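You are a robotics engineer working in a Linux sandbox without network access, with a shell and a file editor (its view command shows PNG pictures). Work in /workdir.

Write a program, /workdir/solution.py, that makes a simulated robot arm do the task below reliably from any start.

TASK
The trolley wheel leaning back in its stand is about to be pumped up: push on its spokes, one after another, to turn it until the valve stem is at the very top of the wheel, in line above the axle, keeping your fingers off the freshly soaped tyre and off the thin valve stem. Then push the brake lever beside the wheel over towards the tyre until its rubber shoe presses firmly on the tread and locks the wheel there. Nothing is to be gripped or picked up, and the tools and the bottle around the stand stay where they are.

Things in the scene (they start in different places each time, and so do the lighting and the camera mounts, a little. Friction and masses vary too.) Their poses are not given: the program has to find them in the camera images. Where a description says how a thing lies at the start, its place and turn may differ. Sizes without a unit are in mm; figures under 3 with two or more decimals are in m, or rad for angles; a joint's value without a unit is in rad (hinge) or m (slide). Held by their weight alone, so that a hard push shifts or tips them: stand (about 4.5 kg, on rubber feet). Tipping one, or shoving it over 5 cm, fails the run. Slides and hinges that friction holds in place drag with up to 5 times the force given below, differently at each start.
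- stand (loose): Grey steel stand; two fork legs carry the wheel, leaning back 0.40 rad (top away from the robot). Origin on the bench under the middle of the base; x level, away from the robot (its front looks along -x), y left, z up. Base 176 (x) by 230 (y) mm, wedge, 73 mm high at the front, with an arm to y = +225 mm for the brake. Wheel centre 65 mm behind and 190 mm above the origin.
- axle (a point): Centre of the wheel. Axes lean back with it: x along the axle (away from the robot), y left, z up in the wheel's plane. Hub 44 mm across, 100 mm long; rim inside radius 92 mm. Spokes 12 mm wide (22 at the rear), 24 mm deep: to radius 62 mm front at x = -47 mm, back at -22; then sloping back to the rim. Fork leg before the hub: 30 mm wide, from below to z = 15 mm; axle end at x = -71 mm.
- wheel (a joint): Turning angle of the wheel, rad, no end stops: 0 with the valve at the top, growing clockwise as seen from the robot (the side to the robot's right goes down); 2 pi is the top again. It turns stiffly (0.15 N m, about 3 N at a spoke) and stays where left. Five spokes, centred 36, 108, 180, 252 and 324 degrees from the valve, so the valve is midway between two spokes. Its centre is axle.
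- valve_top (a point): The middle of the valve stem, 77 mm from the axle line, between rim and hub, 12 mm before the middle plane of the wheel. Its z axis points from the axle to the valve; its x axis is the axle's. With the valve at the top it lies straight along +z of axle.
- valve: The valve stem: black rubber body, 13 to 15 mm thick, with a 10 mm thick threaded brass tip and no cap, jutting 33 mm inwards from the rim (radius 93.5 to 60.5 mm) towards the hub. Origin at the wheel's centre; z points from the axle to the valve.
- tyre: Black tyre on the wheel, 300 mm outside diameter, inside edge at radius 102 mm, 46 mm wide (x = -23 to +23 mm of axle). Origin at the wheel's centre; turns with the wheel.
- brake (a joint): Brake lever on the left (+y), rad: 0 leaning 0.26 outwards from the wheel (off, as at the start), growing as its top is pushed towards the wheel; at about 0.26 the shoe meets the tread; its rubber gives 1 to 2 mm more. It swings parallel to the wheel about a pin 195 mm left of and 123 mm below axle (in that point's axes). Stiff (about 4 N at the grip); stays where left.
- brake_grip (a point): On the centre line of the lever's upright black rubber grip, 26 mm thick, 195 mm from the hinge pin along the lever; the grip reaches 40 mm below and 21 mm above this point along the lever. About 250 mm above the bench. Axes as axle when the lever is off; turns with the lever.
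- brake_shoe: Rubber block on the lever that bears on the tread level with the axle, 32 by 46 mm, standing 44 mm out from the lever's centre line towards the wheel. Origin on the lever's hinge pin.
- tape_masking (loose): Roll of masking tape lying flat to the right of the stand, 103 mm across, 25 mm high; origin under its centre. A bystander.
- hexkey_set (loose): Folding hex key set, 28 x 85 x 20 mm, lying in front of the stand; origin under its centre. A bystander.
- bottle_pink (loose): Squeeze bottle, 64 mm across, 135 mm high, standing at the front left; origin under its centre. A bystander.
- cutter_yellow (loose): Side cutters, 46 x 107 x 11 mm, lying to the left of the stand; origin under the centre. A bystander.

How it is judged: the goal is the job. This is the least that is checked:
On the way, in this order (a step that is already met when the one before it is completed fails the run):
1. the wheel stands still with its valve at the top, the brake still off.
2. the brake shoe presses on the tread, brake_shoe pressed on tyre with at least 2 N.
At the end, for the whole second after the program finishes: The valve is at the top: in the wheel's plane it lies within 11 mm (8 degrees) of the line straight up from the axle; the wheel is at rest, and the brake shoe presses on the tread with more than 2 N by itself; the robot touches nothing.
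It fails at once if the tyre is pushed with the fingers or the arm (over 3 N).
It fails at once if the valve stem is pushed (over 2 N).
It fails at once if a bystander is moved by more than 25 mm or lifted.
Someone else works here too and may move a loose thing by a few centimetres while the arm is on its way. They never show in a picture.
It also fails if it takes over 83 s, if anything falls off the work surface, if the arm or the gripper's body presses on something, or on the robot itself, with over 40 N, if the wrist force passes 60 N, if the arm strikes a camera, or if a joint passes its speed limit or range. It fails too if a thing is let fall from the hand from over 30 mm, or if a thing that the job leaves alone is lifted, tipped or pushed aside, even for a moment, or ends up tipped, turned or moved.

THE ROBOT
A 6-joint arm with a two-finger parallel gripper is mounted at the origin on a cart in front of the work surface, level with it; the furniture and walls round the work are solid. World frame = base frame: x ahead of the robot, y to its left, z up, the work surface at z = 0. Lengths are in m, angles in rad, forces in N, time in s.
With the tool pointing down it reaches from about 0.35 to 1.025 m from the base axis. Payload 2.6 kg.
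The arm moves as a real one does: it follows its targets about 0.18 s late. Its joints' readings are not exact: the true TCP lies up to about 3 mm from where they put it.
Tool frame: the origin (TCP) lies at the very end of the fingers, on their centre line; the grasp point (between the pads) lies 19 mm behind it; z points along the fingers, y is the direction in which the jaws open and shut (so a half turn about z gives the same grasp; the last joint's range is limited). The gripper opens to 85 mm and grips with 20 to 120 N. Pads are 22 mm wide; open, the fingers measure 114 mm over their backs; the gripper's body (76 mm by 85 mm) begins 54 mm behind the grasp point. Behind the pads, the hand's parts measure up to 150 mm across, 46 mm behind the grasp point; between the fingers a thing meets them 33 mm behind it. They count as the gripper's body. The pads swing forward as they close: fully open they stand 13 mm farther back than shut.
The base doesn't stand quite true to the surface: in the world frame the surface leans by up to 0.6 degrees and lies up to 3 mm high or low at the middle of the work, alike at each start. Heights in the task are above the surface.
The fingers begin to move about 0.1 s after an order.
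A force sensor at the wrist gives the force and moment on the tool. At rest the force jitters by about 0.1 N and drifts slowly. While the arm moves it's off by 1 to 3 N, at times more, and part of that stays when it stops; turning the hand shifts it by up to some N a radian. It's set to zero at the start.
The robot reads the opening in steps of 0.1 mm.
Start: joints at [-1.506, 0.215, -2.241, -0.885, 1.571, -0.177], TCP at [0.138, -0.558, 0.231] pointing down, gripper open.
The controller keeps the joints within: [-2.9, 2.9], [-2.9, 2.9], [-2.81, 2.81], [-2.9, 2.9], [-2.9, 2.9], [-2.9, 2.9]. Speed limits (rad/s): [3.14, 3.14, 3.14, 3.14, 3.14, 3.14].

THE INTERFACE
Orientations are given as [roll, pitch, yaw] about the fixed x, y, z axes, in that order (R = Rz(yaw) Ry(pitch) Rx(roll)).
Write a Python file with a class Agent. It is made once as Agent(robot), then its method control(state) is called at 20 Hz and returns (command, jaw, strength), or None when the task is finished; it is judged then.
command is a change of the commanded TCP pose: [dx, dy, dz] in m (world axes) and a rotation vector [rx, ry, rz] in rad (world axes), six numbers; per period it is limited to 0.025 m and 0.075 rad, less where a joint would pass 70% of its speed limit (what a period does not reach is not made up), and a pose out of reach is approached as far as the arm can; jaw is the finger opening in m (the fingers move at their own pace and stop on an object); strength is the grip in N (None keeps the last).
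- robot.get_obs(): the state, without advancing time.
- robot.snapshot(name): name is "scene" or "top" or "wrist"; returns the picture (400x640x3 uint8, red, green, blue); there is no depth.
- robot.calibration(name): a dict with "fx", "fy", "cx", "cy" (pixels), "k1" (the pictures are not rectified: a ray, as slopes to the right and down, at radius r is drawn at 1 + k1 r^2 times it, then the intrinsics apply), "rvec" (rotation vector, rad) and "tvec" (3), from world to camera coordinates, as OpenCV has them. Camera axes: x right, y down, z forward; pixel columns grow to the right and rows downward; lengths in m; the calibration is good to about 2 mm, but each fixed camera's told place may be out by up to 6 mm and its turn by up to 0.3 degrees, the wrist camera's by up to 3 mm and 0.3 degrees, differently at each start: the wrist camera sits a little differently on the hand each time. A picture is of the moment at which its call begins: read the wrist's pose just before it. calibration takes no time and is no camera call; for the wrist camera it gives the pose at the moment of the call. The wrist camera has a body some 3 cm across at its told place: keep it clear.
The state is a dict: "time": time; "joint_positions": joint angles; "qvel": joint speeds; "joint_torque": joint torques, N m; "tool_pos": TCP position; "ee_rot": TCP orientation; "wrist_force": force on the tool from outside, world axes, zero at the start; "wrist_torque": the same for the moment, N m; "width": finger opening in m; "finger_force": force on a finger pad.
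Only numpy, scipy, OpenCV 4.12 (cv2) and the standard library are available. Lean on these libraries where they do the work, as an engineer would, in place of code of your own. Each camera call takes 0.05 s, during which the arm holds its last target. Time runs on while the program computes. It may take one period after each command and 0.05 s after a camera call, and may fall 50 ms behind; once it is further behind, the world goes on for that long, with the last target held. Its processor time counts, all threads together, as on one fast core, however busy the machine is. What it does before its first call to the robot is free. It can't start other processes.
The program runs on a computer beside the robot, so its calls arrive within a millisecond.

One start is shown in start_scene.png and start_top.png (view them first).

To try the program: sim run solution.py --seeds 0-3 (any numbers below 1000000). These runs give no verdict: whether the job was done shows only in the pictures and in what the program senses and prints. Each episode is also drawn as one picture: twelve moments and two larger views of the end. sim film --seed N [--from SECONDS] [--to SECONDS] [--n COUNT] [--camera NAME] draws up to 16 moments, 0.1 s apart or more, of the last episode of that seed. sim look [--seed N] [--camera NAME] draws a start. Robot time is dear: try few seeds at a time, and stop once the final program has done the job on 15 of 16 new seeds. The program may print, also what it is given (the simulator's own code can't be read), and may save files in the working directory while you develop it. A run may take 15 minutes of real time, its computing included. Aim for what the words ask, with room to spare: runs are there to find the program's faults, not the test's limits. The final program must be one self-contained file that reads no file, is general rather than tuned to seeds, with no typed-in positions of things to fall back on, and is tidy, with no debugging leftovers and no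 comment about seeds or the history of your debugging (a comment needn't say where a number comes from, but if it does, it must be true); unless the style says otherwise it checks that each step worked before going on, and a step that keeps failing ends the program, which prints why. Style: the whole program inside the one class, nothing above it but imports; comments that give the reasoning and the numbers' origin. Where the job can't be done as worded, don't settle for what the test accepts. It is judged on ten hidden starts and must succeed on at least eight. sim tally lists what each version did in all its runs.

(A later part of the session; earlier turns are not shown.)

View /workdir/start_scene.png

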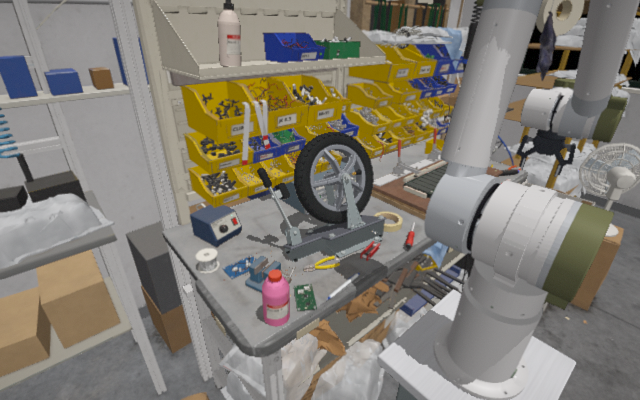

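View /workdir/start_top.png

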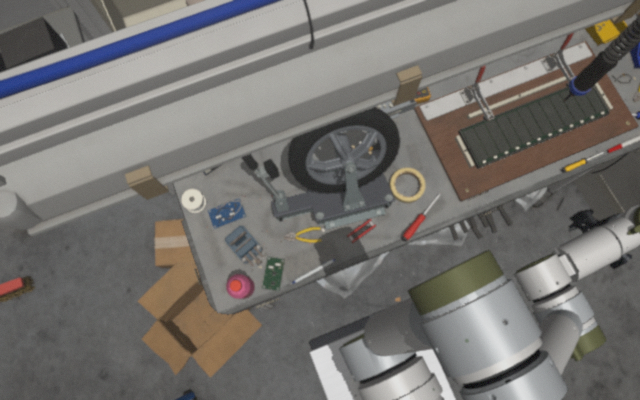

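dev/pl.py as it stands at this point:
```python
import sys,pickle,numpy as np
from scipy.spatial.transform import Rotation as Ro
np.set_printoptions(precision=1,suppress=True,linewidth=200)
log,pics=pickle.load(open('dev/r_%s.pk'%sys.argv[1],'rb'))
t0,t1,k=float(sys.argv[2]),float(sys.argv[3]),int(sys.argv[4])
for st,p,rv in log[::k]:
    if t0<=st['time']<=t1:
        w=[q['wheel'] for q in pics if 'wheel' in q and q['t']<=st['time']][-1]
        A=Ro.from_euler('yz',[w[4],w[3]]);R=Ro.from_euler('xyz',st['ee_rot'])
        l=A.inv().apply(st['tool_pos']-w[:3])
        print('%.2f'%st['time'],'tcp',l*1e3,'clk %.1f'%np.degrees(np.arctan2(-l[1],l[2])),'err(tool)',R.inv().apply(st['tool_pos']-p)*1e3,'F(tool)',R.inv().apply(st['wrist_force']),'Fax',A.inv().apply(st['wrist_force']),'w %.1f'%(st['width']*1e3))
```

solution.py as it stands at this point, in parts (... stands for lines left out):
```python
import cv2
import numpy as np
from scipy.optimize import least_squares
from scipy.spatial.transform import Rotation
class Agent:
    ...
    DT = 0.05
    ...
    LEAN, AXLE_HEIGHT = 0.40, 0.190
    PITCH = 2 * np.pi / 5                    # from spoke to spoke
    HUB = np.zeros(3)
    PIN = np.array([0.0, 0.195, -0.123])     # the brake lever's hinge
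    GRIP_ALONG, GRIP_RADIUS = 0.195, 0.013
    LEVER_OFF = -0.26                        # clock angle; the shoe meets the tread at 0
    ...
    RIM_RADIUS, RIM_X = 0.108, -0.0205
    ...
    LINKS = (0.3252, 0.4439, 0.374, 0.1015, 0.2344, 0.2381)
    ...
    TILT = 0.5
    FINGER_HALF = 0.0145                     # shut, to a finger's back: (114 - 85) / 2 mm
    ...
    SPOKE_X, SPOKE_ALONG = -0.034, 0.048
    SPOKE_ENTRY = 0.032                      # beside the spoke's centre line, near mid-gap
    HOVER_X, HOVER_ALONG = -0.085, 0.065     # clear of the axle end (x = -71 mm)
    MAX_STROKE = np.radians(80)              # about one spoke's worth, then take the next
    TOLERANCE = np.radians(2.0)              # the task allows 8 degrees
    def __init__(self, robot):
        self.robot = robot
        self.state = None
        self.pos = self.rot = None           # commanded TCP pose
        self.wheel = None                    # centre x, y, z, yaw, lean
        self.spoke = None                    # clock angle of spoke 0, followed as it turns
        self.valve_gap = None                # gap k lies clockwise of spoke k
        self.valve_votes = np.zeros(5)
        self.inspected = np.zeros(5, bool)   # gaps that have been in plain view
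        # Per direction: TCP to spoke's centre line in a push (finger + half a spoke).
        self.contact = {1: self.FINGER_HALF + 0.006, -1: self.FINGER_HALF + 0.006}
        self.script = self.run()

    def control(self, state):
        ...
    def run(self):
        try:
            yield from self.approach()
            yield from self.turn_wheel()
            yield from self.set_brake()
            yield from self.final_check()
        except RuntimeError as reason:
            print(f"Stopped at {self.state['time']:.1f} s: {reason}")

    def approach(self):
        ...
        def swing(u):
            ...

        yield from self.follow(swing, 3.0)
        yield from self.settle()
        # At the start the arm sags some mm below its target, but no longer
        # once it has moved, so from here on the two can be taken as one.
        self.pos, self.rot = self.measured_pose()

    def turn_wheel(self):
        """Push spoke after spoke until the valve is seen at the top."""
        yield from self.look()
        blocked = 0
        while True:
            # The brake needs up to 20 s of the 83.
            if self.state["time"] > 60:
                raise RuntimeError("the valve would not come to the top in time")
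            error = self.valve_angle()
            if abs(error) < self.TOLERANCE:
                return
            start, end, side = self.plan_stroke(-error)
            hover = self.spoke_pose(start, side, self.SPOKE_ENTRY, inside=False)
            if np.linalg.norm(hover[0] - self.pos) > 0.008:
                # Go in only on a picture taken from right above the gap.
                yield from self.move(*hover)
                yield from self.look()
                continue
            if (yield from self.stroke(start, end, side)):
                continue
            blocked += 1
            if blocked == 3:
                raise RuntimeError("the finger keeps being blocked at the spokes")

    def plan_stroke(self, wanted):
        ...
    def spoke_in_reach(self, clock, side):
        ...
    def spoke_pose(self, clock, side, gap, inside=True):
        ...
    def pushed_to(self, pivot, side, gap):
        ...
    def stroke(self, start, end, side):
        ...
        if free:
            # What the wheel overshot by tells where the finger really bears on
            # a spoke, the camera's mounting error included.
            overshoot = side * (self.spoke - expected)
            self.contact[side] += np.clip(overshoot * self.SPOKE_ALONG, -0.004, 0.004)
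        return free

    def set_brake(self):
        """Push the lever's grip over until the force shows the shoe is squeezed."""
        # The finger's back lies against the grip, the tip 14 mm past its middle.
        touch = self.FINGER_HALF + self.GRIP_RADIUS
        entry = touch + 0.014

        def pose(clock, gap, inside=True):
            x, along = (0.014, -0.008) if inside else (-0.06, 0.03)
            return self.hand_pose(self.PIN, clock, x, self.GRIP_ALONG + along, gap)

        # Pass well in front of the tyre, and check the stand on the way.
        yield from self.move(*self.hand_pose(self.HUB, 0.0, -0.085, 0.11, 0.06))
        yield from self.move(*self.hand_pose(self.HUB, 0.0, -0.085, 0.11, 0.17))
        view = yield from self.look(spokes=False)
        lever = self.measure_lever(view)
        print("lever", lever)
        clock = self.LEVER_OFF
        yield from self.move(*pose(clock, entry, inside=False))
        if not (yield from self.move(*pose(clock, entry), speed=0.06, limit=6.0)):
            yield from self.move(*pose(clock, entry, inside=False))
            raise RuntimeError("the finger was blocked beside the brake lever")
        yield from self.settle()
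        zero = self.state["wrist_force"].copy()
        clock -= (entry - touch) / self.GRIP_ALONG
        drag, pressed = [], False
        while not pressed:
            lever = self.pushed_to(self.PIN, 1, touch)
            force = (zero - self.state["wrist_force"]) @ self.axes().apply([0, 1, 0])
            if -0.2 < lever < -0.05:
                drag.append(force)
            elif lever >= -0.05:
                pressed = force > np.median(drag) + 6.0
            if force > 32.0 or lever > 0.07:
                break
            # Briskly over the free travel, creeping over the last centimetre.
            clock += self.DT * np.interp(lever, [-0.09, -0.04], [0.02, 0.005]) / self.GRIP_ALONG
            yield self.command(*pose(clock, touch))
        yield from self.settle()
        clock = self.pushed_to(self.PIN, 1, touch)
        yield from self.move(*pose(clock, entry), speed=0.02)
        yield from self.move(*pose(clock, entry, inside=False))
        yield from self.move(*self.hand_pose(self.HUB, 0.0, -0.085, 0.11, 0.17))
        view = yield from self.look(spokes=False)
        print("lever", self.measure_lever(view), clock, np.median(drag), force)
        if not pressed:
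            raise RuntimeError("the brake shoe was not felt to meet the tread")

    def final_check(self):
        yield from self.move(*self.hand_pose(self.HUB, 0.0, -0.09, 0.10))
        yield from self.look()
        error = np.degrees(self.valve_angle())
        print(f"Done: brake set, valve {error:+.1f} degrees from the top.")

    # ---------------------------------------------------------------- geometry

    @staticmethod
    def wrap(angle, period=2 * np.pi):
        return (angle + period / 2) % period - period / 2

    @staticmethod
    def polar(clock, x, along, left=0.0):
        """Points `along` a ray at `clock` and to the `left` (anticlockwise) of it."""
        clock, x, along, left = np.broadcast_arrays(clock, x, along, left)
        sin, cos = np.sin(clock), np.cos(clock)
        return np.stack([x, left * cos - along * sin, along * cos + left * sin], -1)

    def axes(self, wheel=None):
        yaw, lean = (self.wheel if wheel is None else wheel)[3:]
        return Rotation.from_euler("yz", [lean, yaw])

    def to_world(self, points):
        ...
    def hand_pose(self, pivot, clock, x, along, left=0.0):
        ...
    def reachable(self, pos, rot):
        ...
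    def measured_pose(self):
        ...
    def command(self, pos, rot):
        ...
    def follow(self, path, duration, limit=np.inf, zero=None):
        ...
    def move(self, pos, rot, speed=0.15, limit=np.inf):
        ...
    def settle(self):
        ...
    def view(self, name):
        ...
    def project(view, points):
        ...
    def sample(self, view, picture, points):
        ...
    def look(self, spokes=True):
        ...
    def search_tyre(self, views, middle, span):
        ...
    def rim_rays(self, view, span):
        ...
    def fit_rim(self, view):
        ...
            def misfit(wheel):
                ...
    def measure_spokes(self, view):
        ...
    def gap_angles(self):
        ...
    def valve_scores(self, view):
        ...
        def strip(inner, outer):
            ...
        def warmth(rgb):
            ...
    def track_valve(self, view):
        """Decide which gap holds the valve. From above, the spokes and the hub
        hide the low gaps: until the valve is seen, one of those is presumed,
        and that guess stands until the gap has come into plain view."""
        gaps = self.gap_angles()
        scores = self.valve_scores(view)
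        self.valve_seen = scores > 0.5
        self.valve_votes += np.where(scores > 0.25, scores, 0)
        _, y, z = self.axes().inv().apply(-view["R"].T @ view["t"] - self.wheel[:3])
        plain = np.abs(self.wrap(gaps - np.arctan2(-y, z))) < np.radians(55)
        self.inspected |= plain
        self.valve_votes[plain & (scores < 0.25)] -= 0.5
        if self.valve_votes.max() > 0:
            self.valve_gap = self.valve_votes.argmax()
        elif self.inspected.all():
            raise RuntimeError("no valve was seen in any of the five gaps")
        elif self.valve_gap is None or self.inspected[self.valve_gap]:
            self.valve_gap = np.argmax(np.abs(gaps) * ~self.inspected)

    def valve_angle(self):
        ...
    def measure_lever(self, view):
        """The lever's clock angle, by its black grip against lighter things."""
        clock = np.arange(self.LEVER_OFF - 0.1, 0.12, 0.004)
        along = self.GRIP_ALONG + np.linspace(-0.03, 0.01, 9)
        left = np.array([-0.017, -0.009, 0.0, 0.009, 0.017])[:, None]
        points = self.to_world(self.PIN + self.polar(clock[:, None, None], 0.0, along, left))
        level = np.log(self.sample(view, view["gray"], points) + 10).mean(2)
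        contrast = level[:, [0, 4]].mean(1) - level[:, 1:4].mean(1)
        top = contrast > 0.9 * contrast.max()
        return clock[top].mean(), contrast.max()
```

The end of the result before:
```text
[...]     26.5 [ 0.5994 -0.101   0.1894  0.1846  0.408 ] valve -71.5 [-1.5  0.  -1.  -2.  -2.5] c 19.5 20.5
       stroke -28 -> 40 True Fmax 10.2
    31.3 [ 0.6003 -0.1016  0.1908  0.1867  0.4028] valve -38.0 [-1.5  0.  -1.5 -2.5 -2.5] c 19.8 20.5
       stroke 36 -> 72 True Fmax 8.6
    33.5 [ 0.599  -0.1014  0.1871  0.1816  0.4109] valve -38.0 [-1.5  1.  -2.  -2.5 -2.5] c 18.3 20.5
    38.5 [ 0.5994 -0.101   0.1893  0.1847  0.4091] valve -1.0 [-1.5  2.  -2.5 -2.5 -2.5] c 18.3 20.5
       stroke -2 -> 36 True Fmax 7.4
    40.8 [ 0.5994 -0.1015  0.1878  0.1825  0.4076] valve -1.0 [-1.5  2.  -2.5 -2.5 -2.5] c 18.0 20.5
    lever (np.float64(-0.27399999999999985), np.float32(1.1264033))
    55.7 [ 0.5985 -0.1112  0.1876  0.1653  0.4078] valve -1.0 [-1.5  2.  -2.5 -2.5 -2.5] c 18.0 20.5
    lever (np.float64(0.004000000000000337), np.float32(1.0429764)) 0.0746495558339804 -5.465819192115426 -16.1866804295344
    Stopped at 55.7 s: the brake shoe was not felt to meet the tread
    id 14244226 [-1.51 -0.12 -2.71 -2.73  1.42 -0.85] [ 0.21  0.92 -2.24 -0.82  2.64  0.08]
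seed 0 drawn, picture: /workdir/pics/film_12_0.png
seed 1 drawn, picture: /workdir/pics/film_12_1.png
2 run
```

```bash
cd /workdir; cat > dev/pb.py <<'E'
import sys,pickle,numpy as np
from scipy.spatial.transform import Rotation as Ro
np.set_printoptions(precision=1,suppress=True,linewidth=200)
log,pics=pickle.load(open('dev/r_%s.pk'%sys.argv[1],'rb'))
k=int(sys.argv[2])
for st,p,rv in log[::k]:
    w=[q['wheel'] for q in pics if 'wheel' in q and q['t']<=st['time']]
    if not w: continue
    w=w[-1]
    A=Ro.from_euler('yz',[w[4],w[3]])
    l=A.inv().apply(st['tool_pos']-w[:3]); _,y,z=l-[0,.195,-.123]
    if l[1]>.17 and l[0]>0: print('%.2f'%st['time'],'tcp',l*1e3,'lever %.3f'%(np.arctan2(-y,z)+np.arcsin(.0275/np.hypot(y,z))),'err',A.inv().apply(st['tool_pos']-p)*1e3,'Fax',A.inv().apply(st['wrist_force']))
E
python3 dev/pb.py 14244226 3; sed -i 's/s.id=int(time.time()\*1000)%10\*\*8/s.id=int.from_bytes(__import__("os").urandom(3),"big")/' dev/mk.sh
```

View /workdir/pics/film_12_0.png

```text
43.36 tcp [  4.1 284.6  51.2] lever -0.334 err [-8.1  1.2  3.3] Fax [-0.8  1.2  0.6]
43.51 tcp [ 10.1 283.9  48.2] lever -0.336 err [-3.9  0.7  1.2] Fax [-0.6  1.7  0.3]
43.66 tcp [ 13.3 283.5  46.7] lever -0.336 err [-0.7  0.3 -0.4] Fax [0.  0.7 0.1]
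43.81 tcp [ 14.  283.5  46.5] lever -0.337 err [ 0.   0.3 -0.5] Fax [ 0.1  0.8 -0.1]
43.96 tcp [ 14.1 283.4  46.9] lever -0.336 err [0.1 4.1 0.8] Fax [-0.4  2.   0.8]
44.11 tcp [ 14.8 279.4  45. ] lever -0.319 err [ 0.8  2.7 -2.5] Fax [-0.2  1.1 -0. ]
44.26 tcp [ 14.7 278.8  45.2] lever -0.315 err [ 0.7  4.7 -3.5] Fax [-0.7  1.8 -0.4]
44.41 tcp [ 15.2 276.2  47. ] lever -0.299 err [ 1.2  4.8 -2.9] Fax [-0.   1.3 -0.4]
44.56 tcp [ 15.1 273.2  49.4] lever -0.280 err [ 1.1  4.5 -1.6] Fax [0.  0.9 0.5]
44.71 tcp [ 14.6 270.3  50.4] lever -0.264 err [ 0.6  4.2 -1.8] Fax [-0.1  1.3 -1.1]
44.86 tcp [ 14.4 267.4  51.3] lever -0.248 err [ 0.4  4.1 -1.9] Fax [ 0.6  0.  -0.2]
45.01 tcp [ 14.3 266.7  51.8] lever -0.243 err [ 0.3  6.1 -2.4] Fax [ 0.5  6.5 -1.7]
45.16 tcp [ 14.3 263.9  53. ] lever -0.227 err [ 0.3  6.  -2.3] Fax [-0.3  6.5 -0.1]
45.31 tcp [ 14.3 261.2  54. ] lever -0.212 err [ 0.3  6.  -2.1] Fax [ 0.7  6.5 -1. ]
45.46 tcp [ 14.3 258.4  55.1] lever -0.196 err [ 0.3  6.  -2. ] Fax [-0.3  6.7 -0.3]
45.61 tcp [ 14.3 255.7  56.1] lever -0.181 err [ 0.3  6.1 -1.9] Fax [0.3 5.7 0.3]
45.76 tcp [ 14.3 252.9  57. ] lever -0.165 err [ 0.3  6.1 -1.7] Fax [-0.   5.9 -0.3]
45.91 tcp [ 14.2 250.1  58. ] lever -0.150 err [ 0.2  6.1 -1.6] Fax [ 0.1  6.2 -0.4]
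46.06 tcp [ 14.2 247.3  58.8] lever -0.134 err [ 0.2  6.1 -1.4] Fax [0.1 6.8 0.3]
46.21 tcp [ 14.2 244.5  59.7] lever -0.119 err [ 0.2  6.1 -1.3] Fax [0.2 6.3 0.2]
46.36 tcp [ 14.2 241.6  60.4] lever -0.103 err [ 0.2  6.1 -1.2] Fax [0.5 6.6 0.1]
46.51 tcp [ 14.2 238.8  61.2] lever -0.088 err [ 0.2  6.  -1. ] Fax [-0.5  6.7  1. ]
46.66 tcp [ 14.2 235.9  61.9] lever -0.072 err [ 0.2  5.5 -0.8] Fax [-0.3  6.6  0.3]
46.81 tcp [ 14.2 233.3  62.5] lever -0.058 err [ 0.2  4.6 -0.5] Fax [0.6 5.9 0.7]
46.96 tcp [ 14.2 231.3  62.9] lever -0.047 err [ 0.2  3.8 -0.3] Fax [-0.4  7.   1.1]
47.11 tcp [ 14.1 229.9  63.2] lever -0.040 err [ 0.1  3.1 -0.1] Fax [0.6 6.3 1.1]
47.26 tcp [ 14.1 228.9  63.4] lever -0.034 err [ 0.1  2.9 -0.1] Fax [0.1 6.2 1.5]
47.41 tcp [ 14.1 228.2  63.5] lever -0.030 err [ 0.1  2.8 -0. ] Fax [0.2 5.7 1.6]
47.56 tcp [ 14.1 227.4  63.7] lever -0.026 err [ 0.1  2.8 -0. ] Fax [0.7 6.  1.4]
47.71 tcp [ 14.1 226.7  63.8] lever -0.023 err [0.1 2.8 0. ] Fax [0.3 6.  1.3]
47.86 tcp [ 14.1 226.   63.9] lever -0.019 err [0.1 2.8 0. ] Fax [0.2 6.1 1.7]
48.01 tcp [ 14.1 225.3  64.1] lever -0.015 err [0.1 2.8 0.1] Fax [0.4 5.9 2.1]
48.16 tcp [ 14.1 224.6  64.2] lever -0.011 err [0.1 2.8 0.1] Fax [0.3 5.8 1.4]
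48.31 tcp [ 14.1 223.8  64.3] lever -0.007 err [0.1 2.8 0.1] Fax [0.  6.1 1.4]
48.46 tcp [ 14.1 223.1  64.4] lever -0.003 err [0.1 2.8 0.1] Fax [0.1 5.9 1.7]
48.61 tcp [ 14.1 222.4  64.5] lever 0.001 err [0.1 2.8 0.1] Fax [-0.2  5.6  1.7]
48.76 tcp [ 14.1 221.6  64.7] lever 0.005 err [0.1 2.8 0.2] Fax [0.5 6.  1.6]
48.91 tcp [ 14.1 220.9  64.8] lever 0.008 err [0.1 2.8 0.2] Fax [0.4 6.  1.9]
49.06 tcp [ 14.1 220.2  64.9] lever 0.012 err [0.1 2.8 0.2] Fax [0.1 5.5 2.2]
49.21 tcp [ 14.1 219.5  65. ] lever 0.016 err [0.1 2.8 0.2] Fax [0.1 5.6 1.8]
49.36 tcp [ 14.1 218.7  65.1] lever 0.020 err [0.1 2.8 0.3] Fax [0.2 5.9 1.7]
49.51 tcp [ 14.1 218.   65.2] lever 0.024 err [0.1 2.8 0.3] Fax [0.2 5.5 1.8]
49.66 tcp [ 14.1 217.7  65.3] lever 0.025 err [0.1 3.2 0.3] Fax [-0.3  7.   1.6]
49.81 tcp [ 14.1 217.7  65.4] lever 0.026 err [0.1 3.9 0.3] Fax [-0.2  8.3  2.1]
49.96 tcp [ 14.1 217.7  65.5] lever 0.026 err [0.1 4.6 0.3] Fax [-0.7 10.3  1.9]
50.11 tcp [ 14.1 217.6  65.6] lever 0.026 err [0.1 5.3 0.4] Fax [-0.3 11.6  1.9]
50.26 tcp [ 14.1 217.6  65.6] lever 0.026 err [0.1 6.  0.4] Fax [-0.6 12.9  2. ]
50.41 tcp [ 14.  217.6  65.7] lever 0.026 err [0.  6.7 0.4] Fax [-0.9 14.4  2.2]
50.56 tcp [ 14.  217.6  65.8] lever 0.026 err [0.  7.4 0.4] Fax [-0.9 16.1  1.9]
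50.71 tcp [ 14.1 217.1  65.9] lever 0.028 err [0.1 7.7 0.5] Fax [ 1.3 16.   2.2]
50.86 tcp [ 14.2 216.7  66.1] lever 0.031 err [0.2 7.9 0.6] Fax [ 2.2 16.8  2.4]
51.01 tcp [ 14.3 215.9  66.2] lever 0.035 err [0.3 7.9 0.6] Fax [ 3.3 16.8  2.5]
51.16 tcp [ 14.3 215.2  66.3] lever 0.039 err [0.3 7.9 0.7] Fax [ 3.4 17.3  2.1]
51.31 tcp [ 14.4 214.5  66.4] lever 0.042 err [0.4 7.9 0.8] Fax [ 4.3 17.1  2.2]
51.46 tcp [ 14.4 213.7  66.5] lever 0.046 err [0.4 7.9 0.8] Fax [ 5.1 17.1  2.7]
51.61 tcp [ 14.4 213.1  66.5] lever 0.050 err [0.4 8.  0.8] Fax [ 5.1 17.   2.9]
51.76 tcp [ 14.4 212.3  66.6] lever 0.054 err [0.4 8.  0.8] Fax [ 4.7 17.3  3.1]
51.91 tcp [ 14.4 211.6  66.7] lever 0.057 err [0.4 8.  0.8] Fax [ 4.6 16.8  2.9]
52.06 tcp [ 14.3 210.9  66.7] lever 0.061 err [0.3 8.  0.9] Fax [ 4.7 16.9  2.6]
52.21 tcp [ 14.3 210.2  66.8] lever 0.065 err [0.3 8.  0.9] Fax [ 4.8 16.7  2.9]
52.36 tcp [ 14.3 209.5  66.8] lever 0.069 err [0.3 8.  0.9] Fax [ 5.3 16.9  3.3]
52.51 tcp [ 14.3 208.7  66.9] lever 0.073 err [0.3 7.3 1. ] Fax [ 4.2 17.   3. ]
52.66 tcp [ 14.3 208.4  66.9] lever 0.075 err [0.3 6.9 1. ] Fax [ 4.8 16.6  3.5]
52.81 tcp [ 14.3 208.4  66.9] lever 0.075 err [0.3 6.1 1. ] Fax [ 4.8 16.7  3.3]
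52.96 tcp [ 14.3 208.4  66.9] lever 0.075 err [0.3 3.9 0.9] Fax [ 4.8 16.7  3.4]
53.11 tcp [ 14.3 208.4  66.9] lever 0.074 err [0.3 0.8 0.8] Fax [ 5.  15.4  3.4]
53.26 tcp [ 14.3 208.6  66.7] lever 0.074 err [ 0.3 -2.7  0.4] Fax [ 5.3 10.1  4.4]
53.41 tcp [ 14.  208.8  65.6] lever 0.073 err [ 0.  -6.3 -0.7] Fax [0.2 2.8 2. ]
53.56 tcp [ 13.9 211.2  64.7] lever 0.061 err [-0.1 -7.3 -1.7] Fax [ 0.7  1.1 -0.1]
53.71 tcp [ 13.3 216.   65.6] lever 0.034 err [-0.7 -5.  -1. ] Fax [0.5 1.4 0.6]
53.86 tcp [ 13.1 219.9  66.2] lever 0.014 err [-0.9 -2.4 -0.4] Fax [ 0.3  0.6 -0. ]
54.01 tcp [ 13.7 222.   66.4] lever 0.002 err [ 2.8 -0.3 -1.8] Fax [-0.3  0.9  0.2]
54.16 tcp [ 13.7 222.4  66.3] lever 0.000 err [16.9  0.7 -9. ] Fax [ 0.   0.5 -0.2]
54.31 tcp [  4.3 223.8  71.5] lever -0.007 err [ 27.3   2.8 -14. ] Fax [-0.   0.9  0.4]
```

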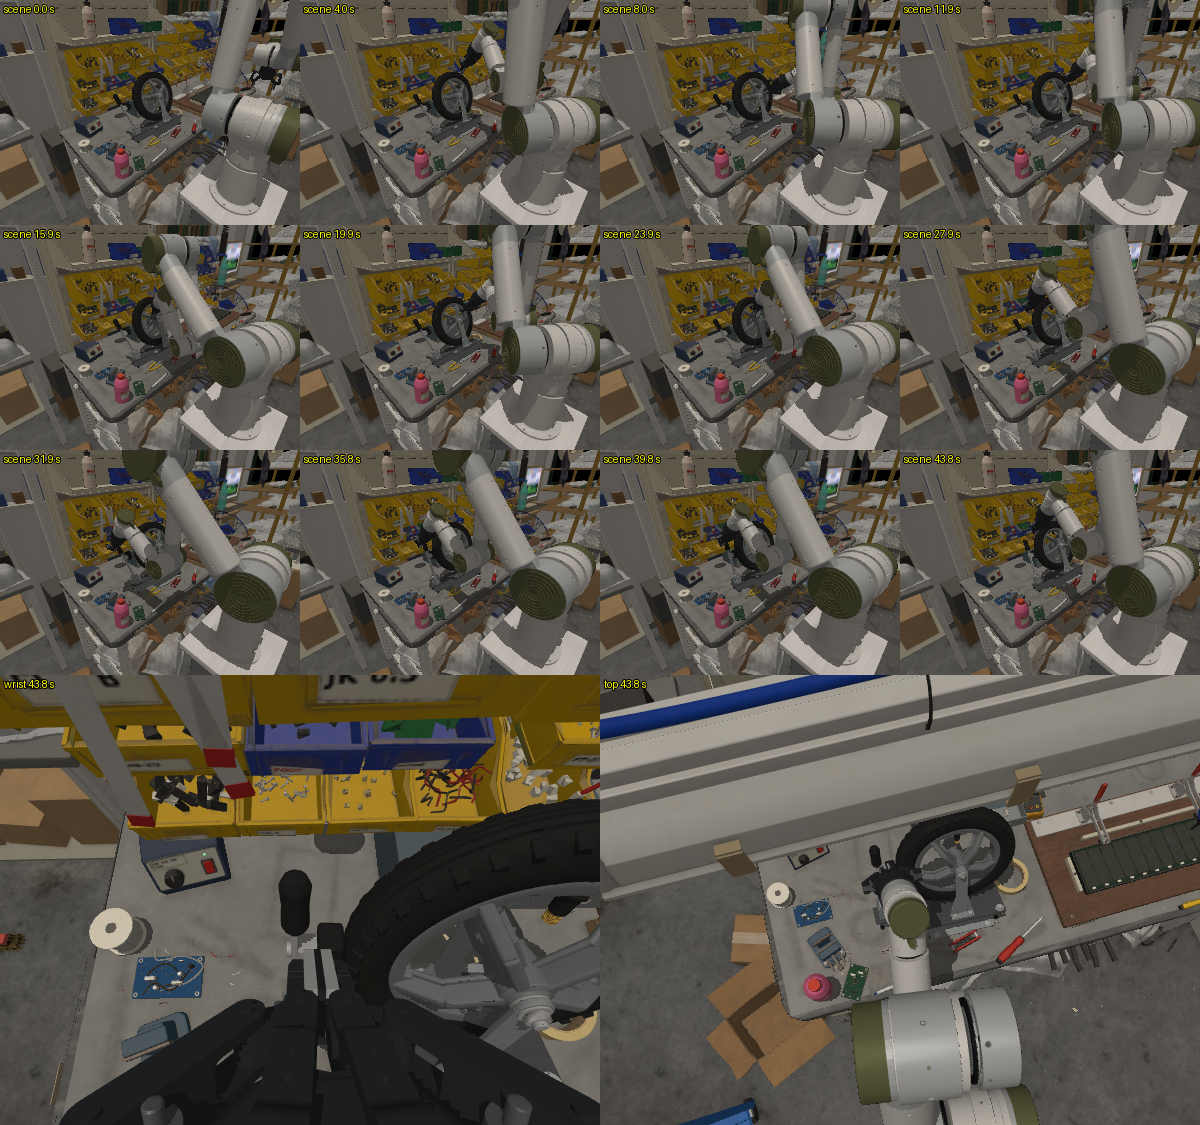

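```bash
cd /workdir; python3 - <<'E'
s=open('solution.py').read()
def rep(a,b,new):
    global s
    i=s.index(a); j=s.index(b,i); s=s[:i]+new+s[j:]
rep('    def set_brake','    # ---------------------------------------------------------------- geometry','''    def set_brake(self):
        """Push the lever over until the shoe is felt, and seen, on the tread."""
        # From here the camera has both the lever and half of the rim in view.
        yield from self.move(*self.hand_pose(self.HUB, 0.0, -0.085, 0.11, 0.14))
        lever = self.measure_lever((yield from self.look(spokes=False)))
        for _ in range(3):
            felt = yield from self.push_lever(lever)
            yield from self.move(*self.hand_pose(self.HUB, 0.0, -0.085, 0.11, 0.14))
            lever = self.measure_lever((yield from self.look(spokes=False)))
            if felt and lever > -0.03:
                return
            if self.state["time"] > 70:
                break
        raise RuntimeError("the brake shoe could not be pressed onto the tread")

    def lever_pose(self, clock, gap, inside=True):
        """The hand `gap` outside the lever at `clock`. Inside, the tip is 14 mm
        past the grip's middle, so that the flat of a finger's back bears on it."""
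        x, along = (0.014, -0.008) if inside else (-0.06, 0.03)
        return self.hand_pose(self.PIN, clock, x, self.GRIP_ALONG + along, gap)

    def push_lever(self, clock):
        """One push on the lever, now at `clock`. True if the shoe was felt."""
        touch = self.FINGER_HALF + self.GRIP_RADIUS
        entry = touch + 0.014
        felt = False
        yield from self.move(*self.lever_pose(clock, entry, inside=False))
        if (yield from self.move(*self.lever_pose(clock, entry), speed=0.07, limit=6.0)):
            yield from self.settle()
            zero, left = self.state["wrist_force"].copy(), self.axes().apply([0, 1, 0])
            start = clock
            clock -= (entry - touch) / self.GRIP_ALONG
            forces = []
            while not felt:
                lever = self.pushed_to(self.PIN, 1, touch)
                forces.append((self.state["wrist_force"] - zero) @ left)
                # The drag is learned on the free travel, once the finger bears.
                if start + 0.05 < lever < -0.04:
                    self.lever_drag.append(forces[-1])
                drag = np.median(self.lever_drag) if self.lever_drag else 4.0
                # 4 N more at the grip, 6 N with the arm's lag, is 9 N at the
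                # shoe. Much more is no use: the stand slid at 16 N in trials.
                felt = lever > -0.04 and np.mean(forces[-2:]) > drag + 4.0
                if forces[-1] > 28.0 or lever > 0.07:
                    break
                # Briskly over the free travel, creeping over the last centimetre.
                speed = np.interp(lever, [-0.08, -0.03], [0.02, 0.005])
                clock += self.DT * speed / self.GRIP_ALONG
                yield self.command(*self.lever_pose(clock, touch))
            yield from self.settle()
            clock = self.pushed_to(self.PIN, 1, touch)
            yield from self.move(*self.lever_pose(clock, entry), speed=0.03)
        yield from self.move(*self.lever_pose(clock, entry, inside=False))
        return felt

    def final_check(self):
        """Stand back, touching nothing, and see that the valve has stayed put."""
        yield from self.move(*self.hand_pose(self.HUB, 0.0, -0.09, 0.10))
        yield from self.look()
        error = np.degrees(self.valve_angle())
        if abs(error) > 6:
            raise RuntimeError(f"braking left the valve {error:+.1f} degrees from the top")
        print(f"Done: brake set, valve {error:+.1f} degrees from the top.")

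''')
s=s.replace('''        self.script = self.run()''','''        self.lever_drag = []
        self.script = self.run()''')
s=s.replace('''        return clock[top].mean(), contrast.max()''','''        if contrast.max() < 0.4:
            raise RuntimeError("the brake lever's grip cannot be made out")
        return clock[top].mean()''')
s=s.replace('''            yield from self.turn_wheel()
''','''            yield from self.seek_valve()
            yield from self.turn_wheel()
''')
s=s.replace('''    def turn_wheel(self):
        """Push spoke after spoke until the valve is seen at the top."""
        yield from self.look()
''','''    def seek_valve(self):
        """Look from above, then from either side if the valve is still hidden."""
        yield from self.look()
        for side in (1, -1):
            if self.valve_votes.max() > 0:
                return
            for clock in side * np.arange(1.2, 0.3, -0.1):
                pose = self.hand_pose(self.HUB, clock, self.HOVER_X, self.HOVER_ALONG)
                if self.reachable(*pose):
                    yield from self.move(*pose)
                    yield from self.look()
                    break

    def turn_wheel(self):
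        """Push spoke after spoke until the valve is seen at the top."""
''')
s=s.replace("np.where(scores > 0.25, scores, 0)","np.where(scores > 0.4, scores, 0)").replace("plain & (scores < 0.25)","plain & (scores <= 0.4)")
open('solution.py','w').write(s)
m=open('dev/mk.sh').read()
m=m.replace('''    def control(s,st):''','''    def measure_lever(s,v):
        r=super().measure_lever(v); print('   lever %.3f'%r); return r
    def push_lever(s,c):
        n=len(s.log); r=yield from super().push_lever(c)
        F=np.array([l[0]['wrist_force'] for l in s.log[n:]]); F=(F-F[0])
        print('   push',r,'drag %.1f Fmax %.1f'%(np.median(s.lever_drag),np.linalg.norm(F,axis=1).max())); return r
    def control(s,st):''')
open('dev/mk.sh','w').write(m)
E
bash dev/mk.sh; cp dev/run.py dev/hold.py; cat >> dev/hold.py <<'E'
    def final_check(s):
        yield from super().final_check()
        for i in range(60): yield np.zeros(6)
        c=s.valve_angle()+s.PITCH/2
        yield from s.move(*s.spoke_pose(c,1,.03,False))
        yield from s.move(*s.spoke_pose(c,1,.03),speed=.06)
        yield from s.settle()
        z=s.state['wrist_force'].copy()
        for i in range(130):
            yield s.command(*s.spoke_pose(c,1,.03-i*.00025))
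            F=s.rot.inv().apply(s.state['wrist_force']-z)
            if i%4==0 and i>30: print(i,'%.1f'%np.degrees(s.pushed_to(s.HUB,1,s.contact[1])),F.round(1))
            if np.linalg.norm(F)>24: break
        yield from s.move(*s.spoke_pose(c,1,.03),speed=.04)
        yield from s.move(*s.spoke_pose(c,1,.03,False))
        yield from s.look()
E
sim run dev/hold.py --seeds 1-1
```

```text
seed 1: ran (51.46 s, 0.11 s of it while the program computed)
  peaks (forces smoothed over 0.04 s; joint_speed as a share of its limit): {'wrist_N': 24.05, 'joint_speed': 0.32}
  printed:
    4.0 [ 0.5985 -0.1012  0.1877  0.1825  0.4086] valve -173.5 [-0.5  0.   0.   0.  -0.5] c 20.5 20.5
    6.1 [ 0.6001 -0.1013  0.1908  0.1887  0.4039] valve 114.5 [-1.   1.   0.   0.  -0.5] c 20.5 20.5
    8.1 [ 0.5988 -0.101   0.1878  0.1851  0.4083] valve 114.0 [-1.5  1.   0.   0.  -1. ] c 20.5 20.5
    13.1 [ 0.5984 -0.103   0.1857  0.1787  0.4112] valve 62.0 [-2.   1.   0.   0.  -1.5] c 20.5 20.5
       stroke 6 -> -44 True Fmax 10.4
    15.3 [ 0.5991 -0.1007  0.1889  0.1858  0.4083] valve 62.0 [-2.5  2.   0.   0.  -1.5] c 20.5 21.5
    20.7 [ 0.5984 -0.1026  0.1858  0.1787  0.4124] valve 0.0 [-3.   3.   0.   0.  -1.5] c 20.5 21.5
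       stroke 26 -> -36 True Fmax 9.9
    22.3 [ 0.5986 -0.1007  0.1886  0.1862  0.4101] valve 0.0 [-3.   3.   0.   0.  -1.5] c 20.5 21.8
       lever -0.266
       push True drag 5.4 Fmax 12.1
    34.6 [ 0.5989 -0.101   0.1882  0.1846  0.409 ] valve 0.0 [-3.   3.   0.   0.  -1.5] c 20.5 21.8
       lever 0.006
    36.1 [ 0.5987 -0.1013  0.1877  0.1835  0.4087] valve 0.5 [-3.   3.9  0.   0.  -1.5] c 20.5 21.8
    Done: brake set, valve +0.5 degrees from the top.
    32 34.0 [-0.4 -0.1  0.4]
    36 35.2 [-0.2  0.2 -0. ]
    40 36.4 [-0.   0.1  0.2]
    44 37.6 [0.3 0.4 0.6]
    48 38.8 [0.1 0.3 0.1]
    52 39.1 [-1.2 -2.7 -0.8]
    56 39.3 [-2.6 -6.4 -2.4]
    60 39.4 [-3.7 -9.  -3.9]
    64 39.5 [ -4.8 -11.7  -4.8]
    68 39.5 [ -6.2 -14.   -6.5]
    72 39.6 [ -7.3 -16.6  -8.2]
    76 40.1 [ -7.6 -17.9  -8.9]
    80 41.5 [ -7.  -17.8  -9.2]
    84 42.5 [ -7.7 -17.9  -9.7]
    88 43.7 [ -7.6 -18.   -9.7]
    92 44.8 [ -7.8 -18.3 -10.1]
    96 45.9 [ -8.2 -19.2 -10. ]
    100 47.0 [ -7.4 -19.2 -10.4]
    104 48.2 [ -7.2 -19.3  -9.8]
    108 49.3 [ -7.4 -19.6 -10.3]
    112 50.5 [ -7.5 -19.7 -10.3]
    116 51.7 [ -7.1 -19.7 -10.1]
    120 53.0 [ -7.4 -19.6  -9.8]
    124 54.2 [ -7.6 -20.3 -10. ]
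    128 55.4 [ -7.4 -20.5  -9.7]
    50.1 [ 0.5995 -0.101   0.1894  0.1848  0.4063] valve 15.5 [-3.   4.9  0.   0.  -1.5] c 20.5 21.8
    id 6425774 [-1.51 -0.12 -2.69 -2.77  1.42 -1.1 ] [ 0.22  0.94 -2.24 -0.82  2.61 -0.12]
seed 1 drawn, picture: /workdir/pics/film_13_1.png
1 run
```

```bash
cd /workdir; sim run dev/run.py --seeds 2-7
```

```text
seed 2: ran (37.81 s, 0.11 s of it while the program computed)
  peaks (forces smoothed over 0.04 s; joint_speed as a share of its limit): {'wrist_N': 12.32, 'joint_speed': 0.28}
  printed:
    4.0 [ 0.5883 -0.1061  0.1867 -0.1216  0.4081] valve -150.5 [ 0.   0.   0.   0.  -0.5] c 20.5 20.5
    6.1 [ 0.5894 -0.1039  0.1875 -0.1152  0.4086] valve 138.0 [-0.5  1.   0.   0.  -0.5] c 20.5 20.5
    7.6 [ 0.5889 -0.105   0.1865 -0.1189  0.4076] valve 138.5 [-1.  1.  0.  0. -1.] c 20.5 20.5
    13.2 [ 0.5888 -0.1076  0.1866 -0.1226  0.4056] valve 70.5 [-1.5  1.   0.   0.  -1.5] c 20.5 20.5
       stroke 30 -> -39 True Fmax 8.5
    15.3 [ 0.5889 -0.1048  0.1865 -0.118   0.4083] valve 71.0 [-2.   2.   0.   0.  -1.5] c 20.5 21.7
    21.7 [ 0.5887 -0.1076  0.1866 -0.1226  0.4059] valve -1.0 [-2.5  3.   0.   0.  -1.5] c 20.5 21.7
       stroke 35 -> -36 True Fmax 10.2
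    23.2 [ 0.5879 -0.1051  0.1883 -0.1184  0.4069] valve -1.0 [-2.5  3.   0.   0.  -1.5] c 20.5 22.7
       lever -0.260
       push True drag 5.3 Fmax 12.6
    35.0 [ 0.5884 -0.1066  0.1868 -0.1235  0.4059] valve -1.0 [-2.5  3.   0.   0.  -1.5] c 20.5 22.7
       lever 0.004
    36.5 [ 0.5885 -0.1063  0.1866 -0.1212  0.4065] valve -1.0 [-2.5  4.   0.   0.  -1.5] c 20.5 22.7
    Done: brake set, valve -1.0 degrees from the top.
    id 7734631 [-1.51 -0.1  -2.74 -2.59  1.21 -0.7 ] [ 0.27  0.89 -2.24 -0.86  2.56  0.35]
seed 3: ran (33.1 s, 0.1 s of it while the program computed)
  peaks (forces smoothed over 0.04 s; joint_speed as a share of its limit): {'wrist_N': 11.4, 'joint_speed': 0.29}
  printed:
    4.0 [ 0.6088 -0.138   0.1896  0.0562  0.4099] valve 168.0 [ 0.   0.   0.  -0.5 -0.5] c 20.5 20.5
    6.0 [ 0.6094 -0.1389  0.1898  0.0604  0.4029] valve 96.5 [ 1.   0.   0.  -0.5 -1. ] c 20.5 20.5
    6.8 [ 0.6093 -0.1387  0.1899  0.0606  0.4036] valve 95.5 [ 2.   0.   0.  -0.5 -1.5] c 20.5 20.5
    11.8 [ 0.6092 -0.1382  0.1893  0.058   0.4102] valve 48.5 [ 3.   0.   0.  -0.5 -2. ] c 20.5 20.5
       stroke 60 -> 12 True Fmax 9.6
    16.9 [ 0.6089 -0.1381  0.1885  0.0516  0.4129] valve -1.0 [ 4.   0.   0.  -0.5 -2.5] c 20.5 19.9
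       stroke 12 -> -36 True Fmax 8.3
    18.4 [ 0.6094 -0.1378  0.1898  0.0564  0.4086] valve -1.0 [ 4.   0.   0.  -0.5 -2.5] c 20.5 19.5
       lever -0.270
       push True drag 5.4 Fmax 11.4
    30.2 [ 0.6096 -0.1384  0.1893  0.0547  0.4095] valve -1.0 [ 4.   0.   0.  -0.5 -2.5] c 20.5 19.5
       lever 0.002
    31.8 [ 0.6091 -0.1382  0.1893  0.0558  0.4105] valve -0.5 [ 5.   0.   0.  -0.5 -2.5] c 20.5 19.5
    Done: brake set, valve -0.5 degrees from the top.
    id 12231899 [-1.51 -0.09 -2.62 -2.55  1.37 -0.93] [ 0.17  0.85 -2.24 -0.84  2.61  0.01]
seed 4: ran (38.06 s, 0.11 s of it while the program computed)
  peaks (forces smoothed over 0.04 s; joint_speed as a share of its limit): {'wrist_N': 12.27, 'joint_speed': 0.29}
  printed:
    4.0 [ 0.5976 -0.078   0.1862  0.0243  0.4089] valve -158.0 [ 0.   0.   0.   0.  -0.5] c 20.5 20.5
    6.1 [ 0.5983 -0.077   0.1872  0.0292  0.4031] valve 129.5 [-0.5  0.8  0.   0.  -0.5] c 20.5 20.5
    7.8 [ 0.5977 -0.0774  0.1864  0.0273  0.4064] valve 129.5 [-1.   0.8  0.   0.  -1. ] c 20.5 20.5
    13.2 [ 0.5977 -0.0788  0.1857  0.0197  0.411 ] valve 64.0 [-1.5  0.8  0.   0.  -1.5] c 20.5 20.5
       stroke 22 -> -43 True Fmax 6.6
    15.4 [ 0.5978 -0.0772  0.1864  0.0283  0.4066] valve 64.0 [-2.   1.8  0.   0.  -1.5] c 20.5 20.9
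    20.8 [ 0.5977 -0.0786  0.1857  0.0202  0.4104] valve -0.5 [-2.5  2.8  0.   0.  -1.5] c 20.5 20.9
       stroke 28 -> -36 True Fmax 6.8
    22.4 [ 0.5927 -0.07    0.195   0.0533  0.4264] valve -0.5 [-2.5  2.8  0.   0.  -1.5] c 20.5 21.2
       lever -0.176
       push True drag 5.4 Fmax 12.4
    35.2 [ 0.5914 -0.0689  0.1963  0.0559  0.4337] valve -0.5 [-2.5  2.8  0.   0.  -1.5] c 20.5 21.2
       lever 0.072
    36.7 [ 0.5975 -0.0779  0.1864  0.0246  0.409 ] valve -0.5 [-2.5  3.8  0.   0.  -1.5] c 20.5 21.2
    Done: brake set, valve -0.5 degrees from the top.
    id 8184101 [-1.51 -0.13 -2.71 -2.71  1.36 -0.87] [ 0.26  0.93 -2.24 -0.85  2.59  0.18]
seed 5: ran (36.85 s, 0.1 s of it while the program computed)
  peaks (forces smoothed over 0.04 s; joint_speed as a share of its limit): {'wrist_N': 11.68, 'joint_speed': 0.31}
  printed:
    3.9 [ 0.6273 -0.1318  0.189   0.1524  0.407 ] valve 179.5 [ 0.   0.   0.  -0.5 -0.5] c 20.5 20.5
    6.0 [ 0.6273 -0.1324  0.188   0.1559  0.4036] valve 107.0 [ 1.   0.   0.  -0.5 -1. ] c 20.5 20.5
    8.2 [ 0.6276 -0.1317  0.1885  0.1534  0.4066] valve 107.5 [ 1.   0.   0.  -1.  -1.5] c 20.5 20.5
    13.2 [ 0.6275 -0.1309  0.1878  0.1502  0.4066] valve 54.5 [ 1.   0.   0.  -0.6 -2. ] c 20.5 20.5
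       stroke -0 -> -54 True Fmax 5.7
    15.5 [ 0.6275 -0.132   0.1884  0.1549  0.4062] valve 53.0 [ 2.   0.   0.  -0.6 -2.5] c 20.5 18.1
    20.8 [ 0.6276 -0.1311  0.1881  0.151   0.4068] valve -1.5 [ 3.   0.   0.  -0.6 -3. ] c 20.5 18.1
       stroke 17 -> -36 True Fmax 6.4
    22.3 [ 0.6272 -0.1315  0.1889  0.153   0.4076] valve -1.5 [ 3.   0.   0.  -0.6 -3. ] c 20.5 18.6
       lever -0.270
       push True drag 5.2 Fmax 11.5
    34.0 [ 0.6272 -0.1315  0.189   0.1534  0.4074] valve -1.5 [ 3.   0.   0.  -0.6 -3. ] c 20.5 18.6
       lever 0.006
    35.5 [ 0.6275 -0.1318  0.1886  0.1527  0.4079] valve -1.0 [ 4.   0.   0.  -0.6 -3. ] c 20.5 18.6
    Done: brake set, valve -1.0 degrees from the top.
    id 5804023 [-1.51 -0.07 -2.6  -2.84  1.44 -1.24] [ 0.15  1.01 -2.24 -0.83  2.61 -0.12]
seed 6: ran (47.14 s, 0.09 s of it while the program computed)
  peaks (forces smoothed over 0.04 s; joint_speed as a share of its limit): {'wrist_N': 13.89, 'joint_speed': 0.28}
  printed:
    3.9 [ 0.6057 -0.0879  0.19   -0.0168  0.4063] valve 170.5 [ 0.   0.   0.  -0.5 -0.5] c 20.5 20.5
    6.0 [ 0.6059 -0.0885  0.1888 -0.0143  0.4022] valve 170.5 [-0.5  0.   0.  -0.5 -1. ] c 20.5 20.5
    9.1 [ 0.6062 -0.0875  0.1889 -0.0234  0.4107] valve 171.0 [-0.5  0.   0.  -1.  -1. ] c 20.5 20.5
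    12.1 [ 0.6058 -0.0883  0.1889 -0.013   0.4033] valve 170.5 [-1.   0.   0.  -1.  -1.5] c 20.5 20.5
    17.4 [ 0.606  -0.0882  0.1894 -0.0161  0.4069] valve 118.5 [-1.5  0.   0.  -1.  -2. ] c 20.5 20.5
       stroke 62 -> 6 True Fmax 14.7
    22.8 [ 0.606  -0.0875  0.189  -0.0228  0.4116] valve 60.5 [-2.   0.   0.  -1.  -2.5] c 20.5 19.8
       stroke 11 -> -49 True Fmax 14.4
    25.0 [ 0.6059 -0.0883  0.1894 -0.0149  0.4053] valve 60.5 [-2.5  1.   0.  -1.  -2.5] c 20.5 18.9
    31.3 [ 0.606  -0.0877  0.1891 -0.0216  0.4112] valve 0.0 [-3.   2.   0.  -1.  -2.5] c 20.5 18.9
       stroke 25 -> -36 True Fmax 14.5
    32.9 [ 0.6065 -0.0881  0.19   -0.0182  0.407 ] valve 0.0 [-3.   2.   0.  -1.  -2.5] c 20.5 19.1
       lever -0.274
       push True drag 5.3 Fmax 11.1
    44.3 [ 0.6063 -0.0881  0.1901 -0.0177  0.408 ] valve 0.0 [-3.   2.   0.  -1.  -2.5] c 20.5 19.1
       lever 0.006
    45.8 [ 0.6059 -0.0882  0.1896 -0.0174  0.4093] valve 0.5 [-3.   3.   0.  -1.  -2.5] c 20.5 19.1
    Done: brake set, valve +0.5 degrees from the top.
    id 4550548 [-1.51 -0.09 -2.69 -2.78  1.25 -0.91] [ 0.3   0.95 -2.24 -0.85  2.58  0.28]
seed 7: ran (36.82 s, 0.12 s of it while the program computed)
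  peaks (forces smoothed over 0.04 s; joint_speed as a share of its limit): {'wrist_N': 11.86, 'joint_speed': 0.29}
  printed:
    4.0 [ 0.5563 -0.1272  0.189  -0.0709  0.4091] valve -175.0 [-0.5  0.   0.   0.  -0.5] c 20.5 20.5
    6.1 [ 0.5572 -0.1275  0.1899 -0.065   0.4039] valve 112.5 [-1.   1.   0.   0.  -0.5] c 20.5 20.5
    8.1 [ 0.5566 -0.127   0.1886 -0.0696  0.4084] valve 113.0 [-1.5  1.   0.   0.  -1. ] c 20.5 20.5
    12.9 [ 0.5563 -0.1276  0.1875 -0.0765  0.4115] valve 70.0 [-2.   1.   0.   0.  -1.5] c 20.5 20.5
       stroke 5 -> -37 True Fmax 7.0
    15.1 [ 0.5569 -0.1269  0.1893 -0.066   0.4066] valve 71.0 [-2.5  2.   0.   0.  -1.5] c 20.5 20.6
    20.8 [ 0.5563 -0.1275  0.1876 -0.0758  0.4111] valve 0.0 [-3.   3.   0.   0.  -1.5] c 20.5 20.6
       stroke 35 -> -36 True Fmax 7.2
    22.4 [ 0.5569 -0.1272  0.1897 -0.0713  0.4096] valve 0.0 [-3.   3.   0.   0.  -1.5] c 20.5 20.5
       lever -0.274
       push True drag 5.2 Fmax 12.4
    34.0 [ 0.557  -0.1275  0.1895 -0.0724  0.4095] valve 0.0 [-3.   3.   0.   0.  -1.5] c 20.5 20.5
       lever 0.002
    35.5 [ 0.5565 -0.1272  0.1888 -0.0704  0.41  ] valve 0.5 [-3.   4.   0.   0.  -1.5] c 20.5 20.5
    Done: brake set, valve +0.5 degrees from the top.
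    id 234381 [-1.51 -0.16 -2.78 -2.76  1.25 -0.81] [ 0.25  0.91 -2.24 -0.86  2.6   0.1 ]
seed 2 drawn, picture: /workdir/pics/film_19_2.png
seed 3 drawn, picture: /workdir/pics/film_19_3.png
seed 4 drawn, picture: /workdir/pics/film_19_4.png
seed 5 drawn, picture: /workdir/pics/film_19_5.png
seed 6 drawn, picture: /workdir/pics/film_19_6.png
seed 7 drawn, picture: /workdir/pics/film_19_7.png
6 run
```

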